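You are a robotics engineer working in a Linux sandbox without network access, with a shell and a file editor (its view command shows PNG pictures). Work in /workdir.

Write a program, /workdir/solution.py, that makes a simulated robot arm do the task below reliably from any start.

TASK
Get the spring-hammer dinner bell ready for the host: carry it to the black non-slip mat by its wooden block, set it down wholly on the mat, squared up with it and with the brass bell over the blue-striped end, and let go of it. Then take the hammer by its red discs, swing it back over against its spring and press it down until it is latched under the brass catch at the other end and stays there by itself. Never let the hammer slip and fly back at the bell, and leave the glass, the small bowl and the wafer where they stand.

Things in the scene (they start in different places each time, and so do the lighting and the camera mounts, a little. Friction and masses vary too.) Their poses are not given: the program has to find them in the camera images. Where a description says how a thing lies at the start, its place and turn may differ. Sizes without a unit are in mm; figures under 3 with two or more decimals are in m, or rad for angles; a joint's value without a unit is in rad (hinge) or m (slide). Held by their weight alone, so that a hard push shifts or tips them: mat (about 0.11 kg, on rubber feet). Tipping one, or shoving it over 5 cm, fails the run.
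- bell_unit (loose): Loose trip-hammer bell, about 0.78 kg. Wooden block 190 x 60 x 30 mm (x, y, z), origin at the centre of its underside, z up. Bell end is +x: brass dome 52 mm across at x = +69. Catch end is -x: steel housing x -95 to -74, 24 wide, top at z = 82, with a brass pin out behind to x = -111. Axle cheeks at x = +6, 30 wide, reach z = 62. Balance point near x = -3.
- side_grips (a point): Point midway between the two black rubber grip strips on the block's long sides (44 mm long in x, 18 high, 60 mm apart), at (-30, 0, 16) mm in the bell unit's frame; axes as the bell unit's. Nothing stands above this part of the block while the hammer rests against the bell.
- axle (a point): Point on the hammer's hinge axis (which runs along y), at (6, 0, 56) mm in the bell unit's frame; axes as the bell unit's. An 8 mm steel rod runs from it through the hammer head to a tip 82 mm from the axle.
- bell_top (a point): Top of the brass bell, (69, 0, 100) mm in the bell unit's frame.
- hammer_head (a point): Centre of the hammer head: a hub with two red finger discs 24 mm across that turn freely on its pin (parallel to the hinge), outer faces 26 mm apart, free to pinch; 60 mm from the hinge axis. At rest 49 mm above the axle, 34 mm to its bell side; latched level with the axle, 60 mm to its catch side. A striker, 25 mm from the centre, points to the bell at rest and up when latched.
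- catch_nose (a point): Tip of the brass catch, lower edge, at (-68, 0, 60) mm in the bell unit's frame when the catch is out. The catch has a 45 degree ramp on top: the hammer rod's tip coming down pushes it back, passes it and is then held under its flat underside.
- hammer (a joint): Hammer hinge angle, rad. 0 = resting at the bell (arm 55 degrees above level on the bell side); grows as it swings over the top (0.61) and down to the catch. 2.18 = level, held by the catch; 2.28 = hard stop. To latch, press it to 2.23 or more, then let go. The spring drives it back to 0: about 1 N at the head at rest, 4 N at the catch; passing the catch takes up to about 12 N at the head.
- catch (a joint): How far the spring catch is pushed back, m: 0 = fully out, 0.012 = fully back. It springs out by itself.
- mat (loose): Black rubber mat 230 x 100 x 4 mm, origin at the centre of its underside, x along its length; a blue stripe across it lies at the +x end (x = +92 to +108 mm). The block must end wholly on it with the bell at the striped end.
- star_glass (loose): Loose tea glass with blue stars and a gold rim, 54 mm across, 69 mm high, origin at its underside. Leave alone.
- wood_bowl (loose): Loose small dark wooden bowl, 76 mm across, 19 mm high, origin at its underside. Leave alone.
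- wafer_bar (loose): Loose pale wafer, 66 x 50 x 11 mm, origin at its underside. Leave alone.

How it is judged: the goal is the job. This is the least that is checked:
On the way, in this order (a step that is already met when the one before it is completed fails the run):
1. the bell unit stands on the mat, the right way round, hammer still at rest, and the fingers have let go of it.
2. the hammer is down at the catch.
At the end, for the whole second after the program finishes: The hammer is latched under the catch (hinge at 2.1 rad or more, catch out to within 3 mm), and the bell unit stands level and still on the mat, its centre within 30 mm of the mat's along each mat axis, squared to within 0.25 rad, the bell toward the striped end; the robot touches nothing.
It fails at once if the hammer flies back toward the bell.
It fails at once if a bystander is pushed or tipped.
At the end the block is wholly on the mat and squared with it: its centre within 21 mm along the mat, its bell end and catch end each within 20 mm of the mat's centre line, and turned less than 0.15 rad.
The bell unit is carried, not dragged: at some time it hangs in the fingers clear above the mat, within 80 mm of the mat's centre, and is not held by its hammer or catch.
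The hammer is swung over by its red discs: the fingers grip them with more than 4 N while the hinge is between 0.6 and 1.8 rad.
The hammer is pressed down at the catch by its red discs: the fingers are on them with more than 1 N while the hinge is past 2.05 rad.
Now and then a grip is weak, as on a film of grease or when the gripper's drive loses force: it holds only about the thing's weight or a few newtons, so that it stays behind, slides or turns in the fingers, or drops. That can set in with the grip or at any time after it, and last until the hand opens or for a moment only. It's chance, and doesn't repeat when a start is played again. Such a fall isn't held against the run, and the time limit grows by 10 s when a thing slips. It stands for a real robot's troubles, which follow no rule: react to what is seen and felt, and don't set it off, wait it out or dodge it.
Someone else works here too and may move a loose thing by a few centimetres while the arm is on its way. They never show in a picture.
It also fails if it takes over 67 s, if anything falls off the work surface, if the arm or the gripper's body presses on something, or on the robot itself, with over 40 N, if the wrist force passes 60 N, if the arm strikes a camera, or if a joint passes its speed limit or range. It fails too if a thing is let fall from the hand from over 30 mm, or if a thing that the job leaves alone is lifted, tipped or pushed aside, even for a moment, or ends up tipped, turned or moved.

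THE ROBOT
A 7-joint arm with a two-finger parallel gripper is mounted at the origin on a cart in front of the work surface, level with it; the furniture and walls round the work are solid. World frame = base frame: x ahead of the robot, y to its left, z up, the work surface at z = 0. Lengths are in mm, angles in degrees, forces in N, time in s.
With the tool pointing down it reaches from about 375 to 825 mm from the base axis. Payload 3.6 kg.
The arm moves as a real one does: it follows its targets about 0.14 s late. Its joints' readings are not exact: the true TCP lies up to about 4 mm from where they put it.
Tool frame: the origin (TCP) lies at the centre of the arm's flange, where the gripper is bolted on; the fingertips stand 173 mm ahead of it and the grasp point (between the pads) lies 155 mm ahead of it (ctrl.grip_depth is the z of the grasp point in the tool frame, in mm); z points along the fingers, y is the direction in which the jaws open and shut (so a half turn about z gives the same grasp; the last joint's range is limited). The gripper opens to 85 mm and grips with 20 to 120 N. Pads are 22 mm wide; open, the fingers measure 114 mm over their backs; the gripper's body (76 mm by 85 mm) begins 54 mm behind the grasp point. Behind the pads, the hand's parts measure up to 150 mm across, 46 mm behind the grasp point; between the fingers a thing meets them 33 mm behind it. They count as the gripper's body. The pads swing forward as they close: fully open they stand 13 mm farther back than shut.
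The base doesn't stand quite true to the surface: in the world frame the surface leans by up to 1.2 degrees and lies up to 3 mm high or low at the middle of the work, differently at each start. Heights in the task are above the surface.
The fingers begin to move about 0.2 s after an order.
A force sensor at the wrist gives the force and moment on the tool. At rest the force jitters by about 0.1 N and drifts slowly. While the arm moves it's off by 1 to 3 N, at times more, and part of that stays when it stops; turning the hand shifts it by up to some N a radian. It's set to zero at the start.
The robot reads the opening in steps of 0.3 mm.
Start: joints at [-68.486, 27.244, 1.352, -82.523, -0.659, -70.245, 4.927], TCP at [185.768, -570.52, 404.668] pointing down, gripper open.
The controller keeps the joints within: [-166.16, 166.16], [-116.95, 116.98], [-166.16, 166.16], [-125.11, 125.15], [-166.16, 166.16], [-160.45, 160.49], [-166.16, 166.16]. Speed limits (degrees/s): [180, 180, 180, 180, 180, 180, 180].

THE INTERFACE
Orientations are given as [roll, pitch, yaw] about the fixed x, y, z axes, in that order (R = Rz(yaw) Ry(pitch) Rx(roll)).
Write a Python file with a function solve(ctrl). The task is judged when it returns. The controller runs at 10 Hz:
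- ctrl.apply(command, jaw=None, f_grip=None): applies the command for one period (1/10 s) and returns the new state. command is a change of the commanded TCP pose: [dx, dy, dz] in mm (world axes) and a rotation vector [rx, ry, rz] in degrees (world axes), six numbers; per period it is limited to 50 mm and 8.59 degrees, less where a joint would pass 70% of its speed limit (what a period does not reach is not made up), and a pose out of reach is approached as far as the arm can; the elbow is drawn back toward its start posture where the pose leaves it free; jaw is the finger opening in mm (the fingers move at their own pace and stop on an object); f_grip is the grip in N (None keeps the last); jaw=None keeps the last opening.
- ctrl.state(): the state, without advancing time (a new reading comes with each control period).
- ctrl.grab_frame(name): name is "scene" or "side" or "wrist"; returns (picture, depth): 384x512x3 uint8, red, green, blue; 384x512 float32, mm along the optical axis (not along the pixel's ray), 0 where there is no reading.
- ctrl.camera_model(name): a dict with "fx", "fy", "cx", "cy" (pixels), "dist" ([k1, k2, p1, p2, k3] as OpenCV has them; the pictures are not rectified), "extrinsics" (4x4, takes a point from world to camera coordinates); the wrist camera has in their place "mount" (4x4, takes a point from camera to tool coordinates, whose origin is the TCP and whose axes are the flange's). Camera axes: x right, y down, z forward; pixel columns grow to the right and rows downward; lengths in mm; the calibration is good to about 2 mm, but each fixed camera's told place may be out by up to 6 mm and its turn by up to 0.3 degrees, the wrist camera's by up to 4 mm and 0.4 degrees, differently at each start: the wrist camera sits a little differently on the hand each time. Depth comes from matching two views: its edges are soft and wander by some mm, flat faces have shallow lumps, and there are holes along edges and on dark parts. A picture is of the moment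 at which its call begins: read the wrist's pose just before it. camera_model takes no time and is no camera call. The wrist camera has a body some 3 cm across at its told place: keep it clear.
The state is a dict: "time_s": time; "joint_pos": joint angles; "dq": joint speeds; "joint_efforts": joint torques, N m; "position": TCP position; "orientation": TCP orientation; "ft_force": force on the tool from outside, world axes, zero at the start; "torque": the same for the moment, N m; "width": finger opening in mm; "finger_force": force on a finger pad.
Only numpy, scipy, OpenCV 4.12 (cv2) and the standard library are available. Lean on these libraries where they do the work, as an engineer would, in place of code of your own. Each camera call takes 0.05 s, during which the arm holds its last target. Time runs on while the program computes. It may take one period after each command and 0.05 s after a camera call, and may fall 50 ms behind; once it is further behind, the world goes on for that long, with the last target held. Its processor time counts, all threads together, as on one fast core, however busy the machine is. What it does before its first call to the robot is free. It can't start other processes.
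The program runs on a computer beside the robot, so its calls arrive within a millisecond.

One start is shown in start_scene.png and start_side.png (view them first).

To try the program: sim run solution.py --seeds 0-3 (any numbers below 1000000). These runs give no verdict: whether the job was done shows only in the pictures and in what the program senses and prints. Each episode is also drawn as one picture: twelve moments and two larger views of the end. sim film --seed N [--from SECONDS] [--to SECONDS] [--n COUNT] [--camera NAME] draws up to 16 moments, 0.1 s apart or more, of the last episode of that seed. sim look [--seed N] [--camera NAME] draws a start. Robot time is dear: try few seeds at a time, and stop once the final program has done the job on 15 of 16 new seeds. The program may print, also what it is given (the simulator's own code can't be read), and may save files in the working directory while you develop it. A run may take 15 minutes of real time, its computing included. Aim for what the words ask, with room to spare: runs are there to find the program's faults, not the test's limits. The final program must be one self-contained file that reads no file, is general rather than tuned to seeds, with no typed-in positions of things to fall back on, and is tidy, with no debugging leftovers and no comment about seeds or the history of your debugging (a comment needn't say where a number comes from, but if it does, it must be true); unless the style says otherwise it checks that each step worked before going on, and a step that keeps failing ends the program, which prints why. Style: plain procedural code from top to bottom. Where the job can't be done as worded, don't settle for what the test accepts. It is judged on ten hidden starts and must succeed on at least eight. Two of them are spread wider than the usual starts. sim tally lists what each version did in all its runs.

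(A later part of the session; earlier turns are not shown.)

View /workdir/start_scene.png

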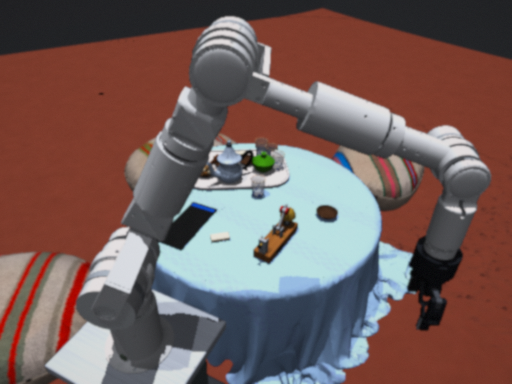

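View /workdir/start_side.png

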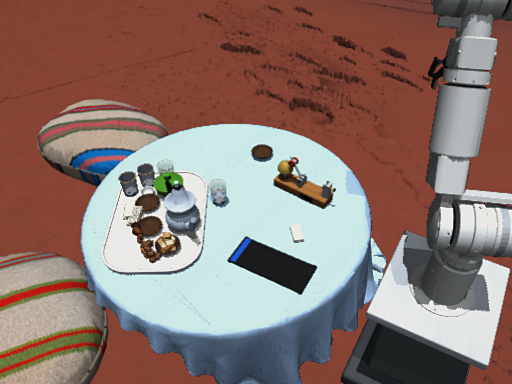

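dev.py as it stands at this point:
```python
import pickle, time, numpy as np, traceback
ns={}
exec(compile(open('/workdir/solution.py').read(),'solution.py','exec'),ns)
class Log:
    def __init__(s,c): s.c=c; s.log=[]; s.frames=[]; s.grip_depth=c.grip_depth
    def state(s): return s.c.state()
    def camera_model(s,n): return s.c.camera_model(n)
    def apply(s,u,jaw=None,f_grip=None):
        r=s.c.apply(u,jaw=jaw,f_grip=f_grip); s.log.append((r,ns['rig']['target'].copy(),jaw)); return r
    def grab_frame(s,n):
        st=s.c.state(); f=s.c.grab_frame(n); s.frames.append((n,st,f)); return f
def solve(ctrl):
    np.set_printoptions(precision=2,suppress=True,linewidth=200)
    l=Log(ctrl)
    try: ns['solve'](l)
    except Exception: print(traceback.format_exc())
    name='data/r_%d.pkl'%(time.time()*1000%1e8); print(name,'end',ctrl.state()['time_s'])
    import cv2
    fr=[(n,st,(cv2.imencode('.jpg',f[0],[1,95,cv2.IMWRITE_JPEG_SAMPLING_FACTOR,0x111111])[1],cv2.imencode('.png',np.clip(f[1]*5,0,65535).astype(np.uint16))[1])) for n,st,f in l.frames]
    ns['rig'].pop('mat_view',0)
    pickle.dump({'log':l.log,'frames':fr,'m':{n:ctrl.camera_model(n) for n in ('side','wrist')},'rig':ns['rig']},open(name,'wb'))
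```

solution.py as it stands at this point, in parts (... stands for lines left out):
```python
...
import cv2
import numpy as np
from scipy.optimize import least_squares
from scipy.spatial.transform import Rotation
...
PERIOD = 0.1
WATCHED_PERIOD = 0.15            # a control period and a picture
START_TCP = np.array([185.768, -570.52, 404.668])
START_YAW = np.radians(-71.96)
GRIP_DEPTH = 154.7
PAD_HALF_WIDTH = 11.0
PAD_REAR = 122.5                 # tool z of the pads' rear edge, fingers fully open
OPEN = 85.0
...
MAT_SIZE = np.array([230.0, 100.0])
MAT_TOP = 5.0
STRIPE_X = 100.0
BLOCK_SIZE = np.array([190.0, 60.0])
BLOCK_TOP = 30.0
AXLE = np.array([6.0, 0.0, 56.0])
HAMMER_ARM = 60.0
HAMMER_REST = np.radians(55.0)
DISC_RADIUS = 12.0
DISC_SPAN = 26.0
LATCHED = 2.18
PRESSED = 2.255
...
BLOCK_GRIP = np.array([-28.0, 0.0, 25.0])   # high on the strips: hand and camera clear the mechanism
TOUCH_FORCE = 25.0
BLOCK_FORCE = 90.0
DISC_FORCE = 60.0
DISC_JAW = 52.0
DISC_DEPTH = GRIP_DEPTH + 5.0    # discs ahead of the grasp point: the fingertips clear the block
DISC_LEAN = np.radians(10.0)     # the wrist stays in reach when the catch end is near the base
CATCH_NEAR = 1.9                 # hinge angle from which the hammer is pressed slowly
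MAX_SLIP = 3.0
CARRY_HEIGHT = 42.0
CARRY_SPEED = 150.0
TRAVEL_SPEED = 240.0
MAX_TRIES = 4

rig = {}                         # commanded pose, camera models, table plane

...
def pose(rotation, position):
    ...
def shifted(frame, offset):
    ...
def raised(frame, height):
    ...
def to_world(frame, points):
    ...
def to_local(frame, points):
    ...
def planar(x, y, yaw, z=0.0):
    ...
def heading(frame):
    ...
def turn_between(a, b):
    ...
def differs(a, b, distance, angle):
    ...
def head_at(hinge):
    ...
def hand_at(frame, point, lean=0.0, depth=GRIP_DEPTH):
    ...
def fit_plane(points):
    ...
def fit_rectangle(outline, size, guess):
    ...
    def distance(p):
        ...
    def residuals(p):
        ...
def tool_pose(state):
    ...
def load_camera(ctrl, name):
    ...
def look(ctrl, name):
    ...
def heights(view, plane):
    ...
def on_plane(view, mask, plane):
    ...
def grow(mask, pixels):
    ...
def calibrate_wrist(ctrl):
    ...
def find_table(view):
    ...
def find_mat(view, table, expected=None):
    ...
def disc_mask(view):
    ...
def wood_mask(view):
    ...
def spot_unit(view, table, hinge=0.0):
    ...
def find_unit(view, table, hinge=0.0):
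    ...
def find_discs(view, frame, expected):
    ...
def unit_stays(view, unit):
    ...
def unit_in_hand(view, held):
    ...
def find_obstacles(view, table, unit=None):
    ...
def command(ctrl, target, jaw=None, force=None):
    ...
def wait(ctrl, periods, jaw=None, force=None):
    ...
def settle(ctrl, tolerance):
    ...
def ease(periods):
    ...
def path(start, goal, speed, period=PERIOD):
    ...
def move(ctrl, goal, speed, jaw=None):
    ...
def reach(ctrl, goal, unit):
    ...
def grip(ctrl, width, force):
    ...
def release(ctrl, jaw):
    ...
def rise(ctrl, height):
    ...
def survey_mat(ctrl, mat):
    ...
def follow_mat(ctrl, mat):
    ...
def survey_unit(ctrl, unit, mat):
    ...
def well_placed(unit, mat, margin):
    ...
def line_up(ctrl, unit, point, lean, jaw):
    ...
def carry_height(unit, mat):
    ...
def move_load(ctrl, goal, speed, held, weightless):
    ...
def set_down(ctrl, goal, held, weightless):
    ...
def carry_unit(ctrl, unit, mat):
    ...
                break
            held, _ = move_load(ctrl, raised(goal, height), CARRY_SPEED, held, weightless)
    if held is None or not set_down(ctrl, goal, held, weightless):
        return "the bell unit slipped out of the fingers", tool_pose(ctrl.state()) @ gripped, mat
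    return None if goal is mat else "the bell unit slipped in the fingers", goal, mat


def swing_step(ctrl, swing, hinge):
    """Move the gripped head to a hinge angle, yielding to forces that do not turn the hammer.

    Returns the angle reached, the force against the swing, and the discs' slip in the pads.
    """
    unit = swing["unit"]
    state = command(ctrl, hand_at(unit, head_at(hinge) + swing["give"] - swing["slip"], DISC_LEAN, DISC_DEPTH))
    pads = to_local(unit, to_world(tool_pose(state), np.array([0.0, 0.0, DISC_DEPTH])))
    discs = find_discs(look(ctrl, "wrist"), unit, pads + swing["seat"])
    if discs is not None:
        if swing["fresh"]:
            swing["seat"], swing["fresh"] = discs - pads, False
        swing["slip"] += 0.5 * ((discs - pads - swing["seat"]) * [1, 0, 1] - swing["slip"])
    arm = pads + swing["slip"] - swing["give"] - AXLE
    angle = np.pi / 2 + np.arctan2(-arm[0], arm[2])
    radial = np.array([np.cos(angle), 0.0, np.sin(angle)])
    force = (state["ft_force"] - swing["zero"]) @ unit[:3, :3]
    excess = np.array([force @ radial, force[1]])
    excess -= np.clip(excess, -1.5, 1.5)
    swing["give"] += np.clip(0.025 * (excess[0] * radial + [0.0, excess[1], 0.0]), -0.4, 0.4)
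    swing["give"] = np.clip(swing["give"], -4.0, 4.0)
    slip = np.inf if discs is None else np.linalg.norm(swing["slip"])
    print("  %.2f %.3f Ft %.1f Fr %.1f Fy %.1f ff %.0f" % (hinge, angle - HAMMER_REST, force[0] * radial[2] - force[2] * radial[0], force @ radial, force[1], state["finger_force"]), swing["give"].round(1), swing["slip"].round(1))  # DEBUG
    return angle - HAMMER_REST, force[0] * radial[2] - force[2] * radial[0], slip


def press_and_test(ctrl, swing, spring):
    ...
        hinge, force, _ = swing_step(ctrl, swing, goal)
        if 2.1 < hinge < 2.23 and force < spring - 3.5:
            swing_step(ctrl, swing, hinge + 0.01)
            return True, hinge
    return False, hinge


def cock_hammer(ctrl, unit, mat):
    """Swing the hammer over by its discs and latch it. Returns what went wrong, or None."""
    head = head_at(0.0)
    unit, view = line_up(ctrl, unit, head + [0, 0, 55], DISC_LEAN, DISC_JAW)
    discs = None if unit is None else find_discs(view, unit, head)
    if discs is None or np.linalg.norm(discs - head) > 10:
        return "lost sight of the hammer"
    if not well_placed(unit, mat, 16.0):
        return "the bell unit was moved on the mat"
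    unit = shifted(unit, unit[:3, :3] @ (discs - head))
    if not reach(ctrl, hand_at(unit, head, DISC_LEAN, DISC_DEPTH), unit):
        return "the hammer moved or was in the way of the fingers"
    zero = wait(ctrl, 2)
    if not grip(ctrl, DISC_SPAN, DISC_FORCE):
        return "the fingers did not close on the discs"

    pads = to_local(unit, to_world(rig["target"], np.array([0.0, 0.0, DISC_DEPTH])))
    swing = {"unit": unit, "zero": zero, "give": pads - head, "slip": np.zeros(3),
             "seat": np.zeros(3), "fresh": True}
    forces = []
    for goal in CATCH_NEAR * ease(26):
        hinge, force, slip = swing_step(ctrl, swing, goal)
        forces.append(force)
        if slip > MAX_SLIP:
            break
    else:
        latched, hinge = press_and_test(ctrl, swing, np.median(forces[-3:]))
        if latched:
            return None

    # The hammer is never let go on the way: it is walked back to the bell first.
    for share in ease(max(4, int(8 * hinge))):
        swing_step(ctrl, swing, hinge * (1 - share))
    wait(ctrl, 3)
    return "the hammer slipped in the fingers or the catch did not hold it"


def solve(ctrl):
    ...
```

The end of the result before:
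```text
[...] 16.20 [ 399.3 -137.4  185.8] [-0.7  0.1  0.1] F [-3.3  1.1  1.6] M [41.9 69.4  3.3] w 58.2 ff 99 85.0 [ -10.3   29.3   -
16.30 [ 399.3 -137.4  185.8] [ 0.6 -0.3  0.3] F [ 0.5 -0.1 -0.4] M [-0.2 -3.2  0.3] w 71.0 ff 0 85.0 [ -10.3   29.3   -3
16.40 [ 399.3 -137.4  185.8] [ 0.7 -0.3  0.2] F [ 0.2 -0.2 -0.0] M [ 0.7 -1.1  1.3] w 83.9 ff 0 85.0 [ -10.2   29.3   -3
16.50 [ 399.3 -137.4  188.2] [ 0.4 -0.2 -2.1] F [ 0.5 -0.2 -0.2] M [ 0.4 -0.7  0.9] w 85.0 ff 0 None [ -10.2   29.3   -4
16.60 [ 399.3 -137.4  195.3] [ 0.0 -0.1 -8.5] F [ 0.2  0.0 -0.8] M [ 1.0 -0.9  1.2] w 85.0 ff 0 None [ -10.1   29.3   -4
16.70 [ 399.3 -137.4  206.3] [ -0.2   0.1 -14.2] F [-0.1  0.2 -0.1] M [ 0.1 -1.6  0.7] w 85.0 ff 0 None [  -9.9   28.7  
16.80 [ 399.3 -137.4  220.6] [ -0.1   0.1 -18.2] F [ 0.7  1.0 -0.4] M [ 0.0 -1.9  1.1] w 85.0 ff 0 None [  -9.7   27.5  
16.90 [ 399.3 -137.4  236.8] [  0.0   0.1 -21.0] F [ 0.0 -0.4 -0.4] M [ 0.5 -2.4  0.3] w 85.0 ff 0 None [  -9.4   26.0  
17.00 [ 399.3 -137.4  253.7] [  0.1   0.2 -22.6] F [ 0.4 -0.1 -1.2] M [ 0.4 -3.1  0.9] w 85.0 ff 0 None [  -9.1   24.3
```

```bash
cd /workdir; python3 - <<'E'
s=open('/workdir/solution.py').read()
def rep(a,b):
    global s
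    assert s.count(a)==1,a
    s=s.replace(a,b)
def cut(a,b,new):
    global s
    i=s.index(a);j=s.index(b) if b else len(s);s=s[:i]+new+s[j:]
cut("def swing_step(","def cock_hammer(",'''def swing_step(ctrl, swing, goal):
    """Move the gripped head toward a hinge angle, yielding along the rod and sideways.

    Returns the angle reached, the force against the swing, and the discs' slip in the pads.
    """
    unit = swing["unit"]
    point = AXLE + (head_at(goal) - AXLE) * (1 + swing["out"] / HAMMER_ARM) + [0.0, swing["across"], 0.0]
    state = command(ctrl, hand_at(unit, point - swing["slip"], DISC_LEAN, DISC_DEPTH))
    pads = to_local(unit, to_world(tool_pose(state), np.array([0.0, 0.0, DISC_DEPTH])))
    discs = find_discs(look(ctrl, "wrist"), unit, pads + swing["slip"])
    if discs is not None:
        seat = swing.setdefault("seat", discs - pads)
        swing["slip"] += 0.5 * ((discs - pads - seat) * [1, 0, 1] - swing["slip"])
    arm = pads + swing["slip"] - AXLE
    angle = np.pi / 2 + np.arctan2(-arm[0], arm[2])
    sin, cos = np.sin(angle), np.cos(angle)
    x, y, z = (state["ft_force"] - swing["zero"]) @ unit[:3, :3]

    # While the rod stands up it is kept pressed toward the axle: a pull would let the unit slide.
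    error = x * cos + z * sin - PRELOAD * max(sin, 0.0) ** 2
    swing["out"] = np.clip(swing["out"] + np.clip(0.04 * error, -0.5, 0.7), -8.0, 8.0)
    swing["across"] = np.clip(swing["across"] + 0.04 * (y - np.clip(y, -1.5, 1.5)), -4.0, 4.0)
    slip = np.inf if discs is None else np.linalg.norm(swing["slip"])
    print("  %.2f %.3f Ft %.1f Fr %.1f Fy %.1f ff %.0f out %.1f %.1f" % (goal, angle - HAMMER_REST, x * sin - z * cos, x * cos + z * sin, y, state["finger_force"], swing["out"], swing["across"]), swing["slip"].round(1))  # DEBUG
    return angle - HAMMER_REST, x * sin - z * cos, slip


def press_and_test(ctrl, swing, spring):
    """Press the hammer past the catch, then ease it up. Returns whether it holds, and its angle."""
    for goal in np.arange(CATCH_NEAR + 0.025, 2.36, 0.025):
        hinge, force, slip = swing_step(ctrl, swing, goal)
        if hinge > PRESSED or force > 20.0 or slip > (MAX_SLIP if hinge < 2.1 else 2 * MAX_SLIP):
            break
    # Once the catch takes over, the spring's push on the fingers gives way to a pull.
    for _ in range(30):
        if hinge < 2.1:
            break
        hinge, force, _ = swing_step(ctrl, swing, hinge - 0.03)
        if 2.1 < hinge < 2.23 and force < spring - 3.5:
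            for _ in range(2):
                swing_step(ctrl, swing, hinge + 0.02)
            return True, hinge
    return False, hinge


''')
rep('''    pads = to_local(unit, to_world(rig["target"], np.array([0.0, 0.0, DISC_DEPTH])))
    swing = {"unit": unit, "zero": zero, "give": pads - head, "slip": np.zeros(3),
             "seat": np.zeros(3), "fresh": True}
''','''    swing = {"unit": unit, "zero": zero, "out": 0.0, "across": 0.0, "slip": np.zeros(3)}
''')
rep("MAX_SLIP = 3.0\n","PRELOAD = 8.0\nMAX_SLIP = 3.0\n")
open('/workdir/solution.py','w').write(s)
E
sim run dev.py --seeds 9-12 > o.txt; awk '/^      /{n++; if(n%2==0||$2>2.15)print; next}{print}' o.txt
```

```text
seed 9: ran (37.91 s, 0.71 s of it while the program computed)
  peaks (forces smoothed over 0.04 s; joint_speed as a share of its limit): {'wrist_N': 16.16, 'joint_speed': 0.2}; upsets: ['bell_unit was moved 22 mm at 5.4 s']
  printed:
    unit on mat 5.1 [-146.4  461.4   -5.8] 0.608
    unit on mat 19.6 [5.  0.6 0.7] 0.004
      0.03 -0.006 Ft -3.2 Fr 6.9 Fy 0.5 ff 65 out 0.1 0.0 [0. 0. 0.]
      0.11 0.039 Ft 2.1 Fr 5.1 Fy -0.2 ff 65 out 0.1 0.0 [ 0.2  0.  -0.1]
      0.24 0.164 Ft 1.9 Fr 3.6 Fy 0.2 ff 65 out -0.1 0.0 [ 0.2  0.  -0.1]
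      0.41 0.318 Ft 2.6 Fr 2.8 Fy 0.5 ff 65 out -0.5 0.0 [ 0.2  0.  -0.1]
      0.61 0.502 Ft 2.3 Fr 4.7 Fy 0.6 ff 65 out -0.7 0.0 [ 0.1  0.  -0. ]
      0.84 0.715 Ft 2.5 Fr 7.8 Fy 1.0 ff 65 out -0.8 0.0 [0.1 0.  0.1]
      1.06 0.949 Ft 2.8 Fr 7.6 Fy 0.4 ff 65 out -0.8 0.0 [0.2 0.  0.1]
      1.29 1.184 Ft 2.5 Fr 4.6 Fy 0.1 ff 65 out -0.8 0.0 [0.1 0.  0.1]
      1.49 1.398 Ft 3.0 Fr 3.4 Fy 0.6 ff 65 out -0.9 0.0 [0.1 0.  0. ]
      1.66 1.567 Ft 2.9 Fr 4.5 Fy 0.6 ff 65 out -0.8 0.0 [0.1 0.  0. ]
      1.79 1.700 Ft 2.9 Fr 5.3 Fy -0.3 ff 65 out -0.5 0.0 [0.  0.  0.1]
      1.87 1.827 Ft 3.4 Fr 6.4 Fy -0.4 ff 65 out -0.1 0.0 [-0.   0.   0.1]
      1.90 1.890 Ft 3.2 Fr 6.2 Fy -0.8 ff 65 out 0.3 0.0 [-0.1  0.   0.1]
      1.95 1.924 Ft 3.4 Fr 5.1 Fy -1.1 ff 65 out 0.7 0.0 [0. 0. 0.]
      2.00 1.971 Ft 3.0 Fr 3.2 Fy -1.8 ff 65 out 1.0 -0.0 [0. 0. 0.]
      2.05 2.012 Ft 7.2 Fr 3.0 Fy -1.4 ff 65 out 1.2 -0.0 [0.1 0.  0. ]
      2.10 2.063 Ft 6.0 Fr 1.8 Fy -1.6 ff 65 out 1.4 -0.0 [0.1 0.  0.1]
      2.15 2.123 Ft 4.0 Fr 0.8 Fy -1.7 ff 65 out 1.5 -0.0 [0.1 0.  0.1]
      2.17 2.152 Ft 1.7 Fr -0.5 Fy -2.4 ff 65 out 1.5 -0.1 [0.1 0.  0. ]
      2.20 2.178 Ft 1.8 Fr -2.5 Fy -2.1 ff 65 out 1.4 -0.1 [0.1 0.  0. ]
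      2.22 2.194 Ft 3.5 Fr -3.1 Fy -1.7 ff 65 out 1.2 -0.1 [0.1 0.  0.1]
      2.25 2.220 Ft 3.5 Fr -4.3 Fy -1.5 ff 65 out 1.1 -0.1 [0.1 0.  0.1]
      2.27 2.247 Ft 3.6 Fr -4.6 Fy -2.0 ff 65 out 0.9 -0.1 [0.2 0.  0. ]
      2.30 2.273 Ft 3.5 Fr -5.0 Fy -1.8 ff 65 out 0.7 -0.1 [0.2 0.  0. ]
      2.24 2.284 Ft 8.7 Fr -5.3 Fy -0.7 ff 66 out 0.5 -0.1 [0.2 0.  0.1]
      2.25 2.282 Ft 7.5 Fr -7.4 Fy -1.2 ff 66 out 0.2 -0.1 [0.2 0.  0.1]
      2.25 2.282 Ft 7.2 Fr -7.8 Fy -1.3 ff 66 out -0.1 -0.1 [0.2 0.  0.1]
      2.25 2.281 Ft 6.9 Fr -8.4 Fy -1.4 ff 66 out -0.5 -0.1 [0.2 0.  0.1]
      2.25 2.279 Ft 5.8 Fr -7.6 Fy -1.5 ff 65 out -0.8 -0.1 [0.2 0.  0.1]
      2.25 2.278 Ft 4.1 Fr -6.9 Fy -1.8 ff 65 out -1.1 -0.2 [0.1 0.  0.1]
      2.25 2.277 Ft 3.4 Fr -6.2 Fy -1.8 ff 65 out -1.3 -0.2 [ 0.2  0.  -0. ]
      2.25 2.274 Ft 3.5 Fr -5.5 Fy -1.7 ff 65 out -1.5 -0.2 [0.3 0.  0. ]
      2.24 2.272 Ft 3.3 Fr -5.1 Fy -1.4 ff 65 out -1.7 -0.2 [ 0.2  0.  -0. ]
      2.24 2.267 Ft 3.3 Fr -3.8 Fy -1.3 ff 65 out -1.9 -0.2 [0.2 0.  0. ]
      2.24 2.258 Ft 3.5 Fr -1.0 Fy -0.9 ff 65 out -1.9 -0.2 [0.1 0.  0.1]
      2.23 2.252 Ft 3.5 Fr 0.9 Fy -0.5 ff 65 out -1.9 -0.2 [0.1 0.  0.1]
      2.22 2.243 Ft 3.3 Fr 0.7 Fy -0.9 ff 65 out -1.9 -0.2 [0.1 0.  0.1]
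      2.21 2.241 Ft 3.2 Fr 2.2 Fy -0.9 ff 65 out -1.8 -0.2 [0. 0. 0.]
      2.21 2.233 Ft 3.2 Fr 4.7 Fy -0.4 ff 65 out -1.6 -0.2 [0. 0. 0.]
      2.20 2.224 Ft 2.8 Fr 6.4 Fy 0.1 ff 65 out -1.3 -0.2 [-0.1  0.   0. ]
      2.19 2.216 Ft 3.0 Fr 6.0 Fy -0.1 ff 65 out -1.1 -0.2 [-0.1  0.   0. ]
      2.19 2.207 Ft 3.0 Fr 6.0 Fy -0.3 ff 65 out -0.9 -0.2 [-0.  0.  0.]
      2.18 2.199 Ft 3.1 Fr 5.8 Fy -0.3 ff 65 out -0.6 -0.2 [-0.  0.  0.]
      2.17 2.188 Ft 2.9 Fr 5.9 Fy -0.0 ff 65 out -0.4 -0.2 [0. 0. 0.]
      2.16 2.178 Ft 2.2 Fr 5.1 Fy -0.2 ff 65 out -0.2 -0.2 [-0.  0.  0.]
      2.15 2.173 Ft -3.8 Fr 2.3 Fy -0.7 ff 64 out -0.1 -0.2 [ 0.   0.  -0.1]
      2.19 2.167 Ft -4.3 Fr 0.5 Fy -0.5 ff 64 out -0.1 -0.2 [ 0.1  0.  -0. ]
      2.19 2.168 Ft -4.6 Fr 1.7 Fy -0.5 ff 64 out 0.0 -0.2 [ 0.1  0.  -0.1]
    Done: hammer latched; block 6.2 mm along, 0.8 mm across, 0.1 degrees off the mat's centre.
    data/r_21008004.pkl end 35.9
seed 10: ran (36.33 s, 0.72 s of it while the program computed)
  peaks (forces smoothed over 0.04 s; joint_speed as a share of its limit): {'wrist_N': 16.43, 'joint_speed': 0.34}
  printed:
    unit on mat 4.8 [-12.9 364.6  -7.5] -0.326
    unit on mat 18.55 [-1.9  2.   0.8] -0.0
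      0.03 -0.003 Ft -2.9 Fr 7.9 Fy -0.3 ff 65 out 0.1 0.0 [0. 0. 0.]
      0.11 0.030 Ft 1.5 Fr 7.2 Fy -0.9 ff 65 out 0.2 0.0 [0. 0. 0.]
      0.24 0.131 Ft 2.1 Fr 7.7 Fy -1.3 ff 65 out 0.3 0.0 [-0.1  0.   0. ]
      0.41 0.284 Ft 2.3 Fr 9.1 Fy 0.4 ff 66 out 0.5 0.0 [-0.   0.   0.1]
      0.61 0.475 Ft 2.1 Fr 10.9 Fy 1.2 ff 66 out 0.7 0.0 [-0.   0.   0.1]
      0.84 0.701 Ft 2.7 Fr 12.1 Fy 0.9 ff 66 out 1.0 0.0 [-0.   0.   0.1]
      1.06 0.953 Ft 2.8 Fr 7.4 Fy 0.3 ff 65 out 1.1 0.0 [-0.  0.  0.]
      1.29 1.185 Ft 3.2 Fr 4.3 Fy -0.5 ff 65 out 1.0 0.0 [-0.1  0.   0.1]
      1.49 1.389 Ft 3.3 Fr 0.9 Fy -0.8 ff 65 out 0.8 0.0 [-0.1  0.   0.1]
      1.66 1.548 Ft 2.5 Fr -3.1 Fy -1.3 ff 65 out 0.4 0.0 [-0.1  0.   0. ]
      1.79 1.715 Ft 3.0 Fr -1.2 Fy -0.7 ff 65 out 0.1 -0.0 [-0.  0.  0.]
      1.87 1.834 Ft 3.3 Fr 0.1 Fy -2.1 ff 65 out 0.0 -0.0 [-0.1  0.   0. ]
      1.90 1.891 Ft 3.0 Fr 1.7 Fy -2.8 ff 65 out 0.1 -0.1 [-0.1  0.   0. ]
      1.95 1.924 Ft 3.4 Fr 1.7 Fy -3.7 ff 65 out 0.2 -0.3 [-0.1  0.   0.1]
      2.00 1.974 Ft 3.0 Fr 2.0 Fy -4.1 ff 65 out 0.3 -0.5 [-0.1  0.   0. ]
      2.05 2.015 Ft 7.9 Fr 1.7 Fy -3.4 ff 65 out 0.4 -0.7 [-0.1  0.   0.1]
      2.10 2.068 Ft 5.9 Fr 1.3 Fy -3.3 ff 65 out 0.5 -0.8 [-0.1  0.   0.1]
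      2.15 2.125 Ft 4.0 Fr 1.0 Fy -3.8 ff 65 out 0.6 -1.0 [-0.1  0.  -0. ]
      2.17 2.152 Ft 2.3 Fr 1.5 Fy -3.9 ff 65 out 0.7 -1.1 [-0.1  0.  -0. ]
      2.20 2.179 Ft 2.7 Fr 1.1 Fy -2.8 ff 65 out 0.7 -1.1 [-0.1  0.  -0. ]
      2.22 2.199 Ft 3.8 Fr 1.1 Fy -2.2 ff 65 out 0.7 -1.1 [-0.1  0.   0. ]
      2.25 2.225 Ft 3.3 Fr 0.4 Fy -2.1 ff 65 out 0.8 -1.2 [-0.1  0.   0. ]
      2.27 2.249 Ft 3.5 Fr -0.5 Fy -1.7 ff 65 out 0.7 -1.2 [-0.1  0.   0. ]
      2.30 2.274 Ft 3.3 Fr -0.8 Fy -0.9 ff 65 out 0.7 -1.2 [-0.1  0.   0.1]
      2.24 2.285 Ft 10.4 Fr -1.6 Fy 0.1 ff 66 out 0.6 -1.2 [-0.1  0.   0.1]
      2.26 2.284 Ft 8.6 Fr -3.9 Fy -0.4 ff 66 out 0.5 -1.2 [-0.   0.   0.1]
      2.25 2.283 Ft 8.3 Fr -4.5 Fy -0.3 ff 66 out 0.3 -1.2 [0.  0.  0.1]
      2.25 2.283 Ft 8.1 Fr -4.4 Fy -0.2 ff 66 out 0.1 -1.2 [0.  0.  0.1]
      2.25 2.283 Ft 7.9 Fr -4.6 Fy -0.4 ff 66 out -0.1 -1.2 [0. 0. 0.]
      2.25 2.283 Ft 7.5 Fr -4.9 Fy -0.3 ff 66 out -0.2 -1.2 [0.1 0.  0. ]
      2.25 2.283 Ft 7.1 Fr -5.4 Fy -0.4 ff 65 out -0.5 -1.2 [0.1 0.  0. ]
      2.25 2.281 Ft 5.8 Fr -4.8 Fy -0.4 ff 65 out -0.7 -1.2 [0.1 0.  0. ]
      2.25 2.280 Ft 5.0 Fr -4.2 Fy -0.5 ff 65 out -0.8 -1.2 [-0.   0.   0.1]
      2.25 2.276 Ft 3.1 Fr -3.7 Fy -0.1 ff 65 out -1.0 -1.2 [0.1 0.  0. ]
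      2.25 2.270 Ft 3.4 Fr -2.4 Fy -0.2 ff 65 out -1.1 -1.2 [0.1 0.  0. ]
      2.24 2.266 Ft 3.4 Fr -1.4 Fy -0.0 ff 65 out -1.1 -1.2 [ 0.1  0.  -0. ]
      2.24 2.256 Ft 3.2 Fr -0.0 Fy 0.4 ff 65 out -1.1 -1.2 [ 0.  0. -0.]
      2.23 2.240 Ft 3.3 Fr 0.6 Fy 0.2 ff 65 out -1.1 -1.2 [-0.1  0.   0. ]
      2.21 2.226 Ft 3.2 Fr 1.6 Fy 0.5 ff 65 out -1.0 -1.2 [-0.1  0.  -0. ]
      2.20 2.213 Ft 3.2 Fr 3.2 Fy 0.6 ff 65 out -0.9 -1.2 [-0.1  0.  -0. ]
      2.18 2.199 Ft 3.2 Fr 4.5 Fy 0.9 ff 65 out -0.7 -1.2 [-0.1  0.  -0. ]
      2.17 2.186 Ft 3.2 Fr 5.1 Fy 1.0 ff 65 out -0.5 -1.2 [-0.2  0.   0. ]
      2.16 2.176 Ft -1.1 Fr 4.0 Fy 0.3 ff 64 out -0.4 -1.2 [-0.1  0.  -0. ]
      2.20 2.171 Ft -3.4 Fr 1.1 Fy 0.4 ff 64 out -0.3 -1.2 [-0.2  0.  -0. ]
      2.20 2.171 Ft -4.0 Fr 1.5 Fy 0.1 ff 64 out -0.3 -1.2 [-0.1  0.   0. ]
    Done: hammer latched; block -0.5 mm along, 1.9 mm across, 0.3 degrees off the mat's centre.
    data/r_20928671.pkl end 34.3
seed 11: ran (36.03 s, 0.68 s of it while the program computed)
  peaks (forces smoothed over 0.04 s; joint_speed as a share of its limit): {'wrist_N': 20.07, 'joint_speed': 0.23}
  printed:
    unit on mat 5.5 [ 188.4 -257.1   -5.5] 0.087
    unit on mat 18.45 [-2.7  0.   0.8] 0.003
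      0.01 0.007 Ft 1.6 Fr -4.0 Fy 0.7 ff 64 out -0.4 0.0 [0. 0. 0.]
      0.06 0.031 Ft 1.9 Fr -4.1 Fy 0.7 ff 64 out -1.2 0.0 [0. 0. 0.]
      0.17 0.102 Ft 1.4 Fr -1.5 Fy 1.6 ff 64 out -1.8 0.0 [0.1 0.  0. ]
      0.32 0.220 Ft 2.0 Fr 3.8 Fy 2.7 ff 65 out -2.1 0.1 [0.1 0.  0.1]
      0.51 0.382 Ft 2.0 Fr 8.8 Fy 3.3 ff 66 out -2.1 0.2 [0.1 0.  0.2]
      0.72 0.584 Ft 2.3 Fr 11.8 Fy 2.3 ff 66 out -1.8 0.3 [0.1 0.  0.3]
      0.95 0.824 Ft 2.4 Fr 10.8 Fy 0.9 ff 66 out -1.5 0.3 [0.1 0.  0.3]
      1.18 1.065 Ft 2.8 Fr 7.5 Fy 1.5 ff 65 out -1.4 0.3 [0.1 0.  0.2]
      1.39 1.287 Ft 2.9 Fr 4.9 Fy 0.3 ff 65 out -1.4 0.3 [0.1 0.  0.2]
      1.58 1.458 Ft 2.8 Fr 3.2 Fy -0.2 ff 65 out -1.5 0.3 [0.1 0.  0.2]
      1.73 1.656 Ft 2.9 Fr 4.1 Fy -1.1 ff 65 out -1.4 0.3 [0.  0.  0.1]
      1.84 1.791 Ft 3.1 Fr 6.0 Fy 0.2 ff 65 out -1.0 0.3 [0.1 0.  0.2]
      1.89 1.872 Ft 3.1 Fr 6.1 Fy -0.7 ff 65 out -0.6 0.3 [0.  0.  0.1]
      1.92 1.902 Ft 3.2 Fr 5.0 Fy -1.7 ff 65 out -0.2 0.3 [0.1 0.  0.2]
      1.97 1.949 Ft 3.1 Fr 3.9 Fy -1.5 ff 65 out 0.1 0.3 [0.1 0.  0.2]
      2.02 1.997 Ft 3.4 Fr 2.9 Fy -1.2 ff 65 out 0.3 0.3 [0.1 0.  0.2]
      2.07 2.041 Ft 7.8 Fr 3.0 Fy -1.4 ff 66 out 0.5 0.3 [0.1 0.  0.2]
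      2.12 2.095 Ft 5.0 Fr 1.9 Fy -1.0 ff 65 out 0.7 0.3 [0.  0.  0.2]
      2.17 2.147 Ft 3.6 Fr 0.8 Fy -0.0 ff 65 out 0.8 0.3 [0.1 0.  0.2]
      2.20 2.176 Ft 0.7 Fr 1.2 Fy 0.0 ff 65 out 0.9 0.3 [0.  0.  0.1]
      2.22 2.201 Ft 3.9 Fr 0.8 Fy -0.1 ff 65 out 0.9 0.3 [0.1 0.  0.1]
      2.25 2.224 Ft 3.4 Fr 0.4 Fy 0.2 ff 65 out 0.9 0.3 [0.1 0.  0.1]
      2.27 2.247 Ft 3.5 Fr -0.2 Fy 0.7 ff 65 out 0.9 0.3 [0.1 0.  0.1]
      2.30 2.273 Ft 3.6 Fr -0.5 Fy 1.4 ff 65 out 0.9 0.3 [0.1 0.  0.1]
      2.24 2.290 Ft 3.5 Fr -0.9 Fy 2.0 ff 65 out 0.9 0.3 [0.1 0.  0.2]
      2.26 2.286 Ft 3.4 Fr -5.5 Fy 2.8 ff 65 out 0.6 0.4 [0.2 0.  0.1]
      2.26 2.285 Ft 3.5 Fr -5.6 Fy 2.7 ff 65 out 0.4 0.4 [0.2 0.  0.1]
      2.25 2.285 Ft 3.4 Fr -5.7 Fy 3.0 ff 65 out 0.2 0.5 [0.2 0.  0.1]
      2.26 2.284 Ft 3.3 Fr -6.0 Fy 3.4 ff 65 out -0.0 0.6 [0.2 0.  0.1]
      2.25 2.284 Ft 3.3 Fr -5.5 Fy 3.0 ff 65 out -0.3 0.6 [0.2 0.  0.1]
      2.25 2.284 Ft 3.5 Fr -5.7 Fy 3.0 ff 65 out -0.5 0.7 [0.2 0.  0.1]
      2.25 2.282 Ft 3.3 Fr -5.4 Fy 2.5 ff 65 out -0.7 0.7 [0.2 0.  0.1]
      2.25 2.280 Ft 3.5 Fr -5.2 Fy 2.2 ff 65 out -0.9 0.8 [0.2 0.  0.1]
      2.25 2.278 Ft 3.5 Fr -4.7 Fy 1.8 ff 65 out -1.1 0.8 [0.2 0.  0.2]
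      2.25 2.273 Ft 3.5 Fr -3.7 Fy 0.9 ff 65 out -1.3 0.8 [0.1 0.  0.2]
      2.24 2.264 Ft 3.3 Fr -2.3 Fy -0.1 ff 65 out -1.3 0.8 [0.1 0.  0.1]
      2.23 2.252 Ft 3.0 Fr -1.0 Fy -0.9 ff 65 out -1.4 0.8 [0.1 0.  0.1]
      2.22 2.239 Ft 3.2 Fr -0.3 Fy -1.6 ff 65 out -1.4 0.8 [0.1 0.  0.1]
      2.21 2.222 Ft 2.8 Fr -0.2 Fy -1.9 ff 65 out -1.4 0.7 [0.1 0.  0.2]
      2.19 2.210 Ft 3.0 Fr 1.6 Fy -2.1 ff 65 out -1.3 0.7 [0.1 0.  0.1]
      2.18 2.196 Ft 1.8 Fr 3.5 Fy -1.2 ff 65 out -1.2 0.7 [0.  0.  0.1]
      2.17 2.186 Ft -4.3 Fr 1.7 Fy -0.5 ff 64 out -1.1 0.7 [0.  0.  0.1]
      2.21 2.178 Ft -4.6 Fr 1.9 Fy -0.3 ff 64 out -1.1 0.7 [0.  0.  0.1]
      2.21 2.180 Ft -4.6 Fr 1.9 Fy -0.1 ff 64 out -1.0 0.7 [0.  0.  0.1]
    Done: hammer latched; block -0.5 mm along, 0.7 mm across, 0.0 degrees off the mat's centre.
    data/r_20999476.pkl end 34.05
seed 12: ran (62.63 s, 0.88 s of it while the program computed)
  peaks (forces smoothed over 0.04 s; joint_speed as a share of its limit): {'wrist_N': 21.66, 'joint_speed': 0.26}
  printed:
    unit on mat 5.0 [-220.6  440.    -9.2] 0.042
    unit on mat 19.35 [-0.4  2.1  0.5] 0.001
      0.01 -0.004 Ft -2.7 Fr 4.2 Fy -0.1 ff 65 out -0.0 0.0 [0. 0. 0.]
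      0.06 -0.002 Ft -2.0 Fr 11.7 Fy -1.0 ff 66 out 0.3 0.0 [0.  0.  0.1]
      0.17 0.059 Ft 2.1 Fr 10.9 Fy -1.4 ff 66 out 0.8 0.0 [0.1 0.  0.1]
      0.32 0.193 Ft 2.0 Fr 10.8 Fy -1.1 ff 66 out 1.1 0.0 [0.1 0.  0.1]
      0.51 0.372 Ft 2.2 Fr 11.5 Fy -1.0 ff 66 out 1.4 0.0 [0.1 0.  0.1]
      0.72 0.588 Ft 2.8 Fr 12.4 Fy -0.5 ff 66 out 1.8 0.0 [0.  0.  0.1]
      0.95 0.834 Ft 2.7 Fr 9.1 Fy -0.0 ff 66 out 2.0 0.0 [0.1 0.  0.1]
      1.18 1.089 Ft 3.2 Fr 5.4 Fy -0.6 ff 65 out 1.9 0.0 [0.  0.  0.1]
      1.39 1.312 Ft 3.4 Fr 1.7 Fy -0.1 ff 65 out 1.8 0.0 [-0.   0.   0.1]
      1.58 1.486 Ft 2.4 Fr -3.9 Fy -1.7 ff 65 out 1.2 -0.0 [-0.  0.  0.]
      1.73 1.634 Ft 3.5 Fr -4.1 Fy -2.1 ff 65 out 0.7 -0.1 [0.1 0.  0. ]
      1.84 1.726 Ft 3.1 Fr -3.2 Fy -2.0 ff 65 out 0.3 -0.1 [ 0.  0. -0.]
      1.89 1.850 Ft 2.9 Fr -1.8 Fy -2.4 ff 65 out 0.0 -0.2 [0.  0.  0.1]
      1.92 1.901 Ft 3.0 Fr 0.4 Fy -1.9 ff 65 out -0.0 -0.2 [-0.   0.   0.1]
      1.97 1.950 Ft 3.2 Fr 1.6 Fy -2.6 ff 65 out 0.0 -0.3 [-0.  0.  0.]
      2.02 1.988 Ft 6.9 Fr 2.3 Fy -3.0 ff 65 out 0.2 -0.4 [-0.1  0.   0.1]
      2.07 2.034 Ft 8.8 Fr 1.5 Fy -2.8 ff 66 out 0.3 -0.5 [-0.  0.  0.]
      2.12 2.093 Ft 4.7 Fr 1.1 Fy -3.2 ff 65 out 0.4 -0.6 [-0.  0. -0.]
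      2.17 2.152 Ft 1.9 Fr 1.0 Fy -3.3 ff 65 out 0.5 -0.8 [-0.  0.  0.]
      2.20 2.179 Ft 3.0 Fr 1.3 Fy -3.5 ff 65 out 0.5 -0.9 [-0.1  0.  -0. ]
      2.22 2.195 Ft 3.7 Fr 1.2 Fy -3.3 ff 65 out 0.6 -0.9 [-0.1  0.   0.1]
      2.25 2.221 Ft 3.8 Fr 1.2 Fy -3.5 ff 65 out 0.6 -1.0 [-0.1  0.   0. ]
      2.27 2.248 Ft 3.5 Fr 0.7 Fy -3.6 ff 65 out 0.6 -1.1 [-0.1  0.   0. ]
      2.30 2.272 Ft 3.6 Fr 0.6 Fy -3.0 ff 65 out 0.7 -1.2 [-0.1  0.   0.1]
      2.24 2.282 Ft 7.9 Fr -0.3 Fy -2.5 ff 65 out 0.6 -1.2 [-0.   0.   0.1]
      2.25 2.283 Ft 7.9 Fr -0.5 Fy -2.2 ff 65 out 0.6 -1.2 [0.  0.  0.1]
      2.25 2.283 Ft 7.9 Fr -0.5 Fy -2.4 ff 65 out 0.6 -1.3 [0. 0. 0.]
      2.25 2.283 Ft 7.8 Fr -0.7 Fy -2.4 ff 65 out 0.6 -1.3 [0. 0. 0.]
      2.25 2.282 Ft 7.8 Fr -0.6 Fy -2.3 ff 65 out 0.6 -1.3 [0.  0.  0.1]
      2.25 2.282 Ft 7.9 Fr -0.5 Fy -2.3 ff 65 out 0.5 -1.4 [0.  0.  0.1]
      2.25 2.282 Ft 7.9 Fr -0.6 Fy -2.2 ff 65 out 0.5 -1.4 [0.  0.  0.1]
      2.25 2.282 Ft 7.7 Fr -0.7 Fy -2.1 ff 65 out 0.5 -1.4 [0.  0.  0.1]
      2.25 2.282 Ft 7.8 Fr -0.7 Fy -2.1 ff 65 out 0.5 -1.4 [0.  0.  0.1]
      2.25 2.282 Ft 7.7 Fr -0.6 Fy -2.0 ff 65 out 0.4 -1.5 [0.  0.  0.1]
      2.25 2.283 Ft 7.7 Fr -0.4 Fy -2.1 ff 65 out 0.4 -1.5 [0.  0.  0.1]
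      2.25 2.282 Ft 7.7 Fr -0.6 Fy -2.0 ff 65 out 0.4 -1.5 [0.  0.  0.1]
      2.25 2.282 Ft 7.7 Fr -0.6 Fy -2.2 ff 65 out 0.4 -1.5 [-0.   0.   0.1]
      2.25 2.282 Ft 7.6 Fr -0.5 Fy -2.0 ff 65 out 0.4 -1.5 [-0.   0.   0.1]
      2.25 2.282 Ft 7.7 Fr -0.6 Fy -2.0 ff 65 out 0.3 -1.6 [0.  0.  0.1]
      2.25 2.282 Ft 7.7 Fr -0.7 Fy -2.2 ff 65 out 0.3 -1.6 [-0.   0.   0.1]
      2.25 2.282 Ft 7.7 Fr -0.9 Fy -2.1 ff 65 out 0.3 -1.6 [-0.   0.   0.1]
      2.25 2.281 Ft 7.7 Fr -0.9 Fy -2.4 ff 65 out 0.2 -1.6 [-0.   0.   0.1]
      2.25 2.282 Ft 7.7 Fr -1.1 Fy -2.0 ff 65 out 0.2 -1.7 [-0.   0.   0.1]
      2.25 2.282 Ft 7.4 Fr -1.0 Fy -2.1 ff 65 out 0.1 -1.7 [-0.  0.  0.]
      2.25 2.282 Ft 7.6 Fr -1.1 Fy -2.0 ff 65 out 0.1 -1.7 [0. 0. 0.]
      2.25 2.281 Ft 7.6 Fr -1.2 Fy -2.1 ff 65 out 0.0 -1.7 [0.  0.  0.1]
      2.25 2.282 Ft 7.4 Fr -1.1 Fy -2.2 ff 65 out -0.0 -1.8 [0.1 0.  0.1]
      2.25 2.281 Ft 7.4 Fr -1.3 Fy -2.0 ff 65 out -0.1 -1.8 [0.  0.  0.1]
      2.25 2.281 Ft 7.5 Fr -1.4 Fy -1.9 ff 65 out -0.1 -1.8 [-0.   0.   0.1]
      2.25 2.281 Ft 7.4 Fr -1.8 Fy -2.2 ff 65 out -0.2 -1.8 [-0.   0.   0.1]
      2.25 2.281 Ft 7.3 Fr -1.8 Fy -2.0 ff 65 out -0.3 -1.8 [-0.   0.   0.1]
      2.25 2.282 Ft 7.2 Fr -1.9 Fy -2.2 ff 65 out -0.3 -1.9 [-0.  0.  0.]
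      2.25 2.282 Ft 6.9 Fr -2.3 Fy -2.1 ff 65 out -0.4 -1.9 [0. 0. 0.]
      2.25 2.281 Ft 6.4 Fr -1.8 Fy -2.1 ff 65 out -0.5 -1.9 [0. 0. 0.]
      2.26 2.280 Ft 6.1 Fr -1.5 Fy -2.0 ff 65 out -0.6 -1.9 [0.  0.  0.1]
      2.21 2.280 Ft 5.7 Fr -1.7 Fy -1.9 ff 65 out -0.6 -2.0 [0.  0.  0.1]
      2.13 2.266 Ft 3.1 Fr -3.4 Fy -2.8 ff 65 out -0.8 -2.0 [0.  0.  0.1]
      2.01 2.182 Ft 2.7 Fr -1.0 Fy -2.4 ff 65 out -0.8 -2.0 [0. 0. 0.]
      1.87 2.078 Ft -6.8 Fr -2.4 Fy -0.8 ff 64 out -0.9 -2.0 [ 0.  0. -0.]
      1.53 1.731 Ft -5.9 Fr -3.4 Fy -0.1 ff 64 out -1.3 -2.0 [-0.1  0.  -0. ]
      1.14 1.347 Ft -6.7 Fr -3.2 Fy 1.0 ff 64 out -1.8 -2.0 [-0.  0. -0.]
      0.75 0.954 Ft -5.8 Fr 1.1 Fy 1.0 ff 64 out -2.2 -2.0 [-0.  0. -0.]
      0.41 0.606 Ft -5.2 Fr -1.3 Fy -0.5 ff 64 out -2.9 -2.0 [-0.1  0.  -0.1]
      0.15 0.289 Ft -3.3 Fr -3.8 Fy -1.4 ff 64 out -3.8 -2.0 [-0.   0.  -0.1]
      0.02 0.080 Ft -1.7 Fr -4.5 Fy -0.7 ff 64 out -4.6 -2.0 [-0.1  0.  -0.2]
    Trying again: the hammer slipped in the fingers or the catch did not hold it.
    unit on mat 45.2 [-10.9  -8.8   0.6] -3.026
    Trying again: the bell unit moved or was in the way of the fingers.
    unit on mat 50.05 [-10.4  -8.7   0.7] -3.027
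    Trying again: the bell unit moved or was in the way of the fingers.
    unit on mat 54.9 [-10.4  -8.7   0.6] -3.026
    Trying again: lost sight of the bell unit.
    unit on mat 60.45 [-6.8 -8.3  0.7] -3.026
    Stopped after 4 tries: lost sight of the bell unit.
    data/r_21016181.pkl end 60.45
seed 9 drawn, picture: /workdir/pics/film_17_9.png
seed 10 drawn, picture: /workdir/pics/film_17_10.png
seed 11 drawn, picture: /workdir/pics/film_17_11.png
seed 12 drawn, picture: /workdir/pics/film_17_12.png
4 run
```

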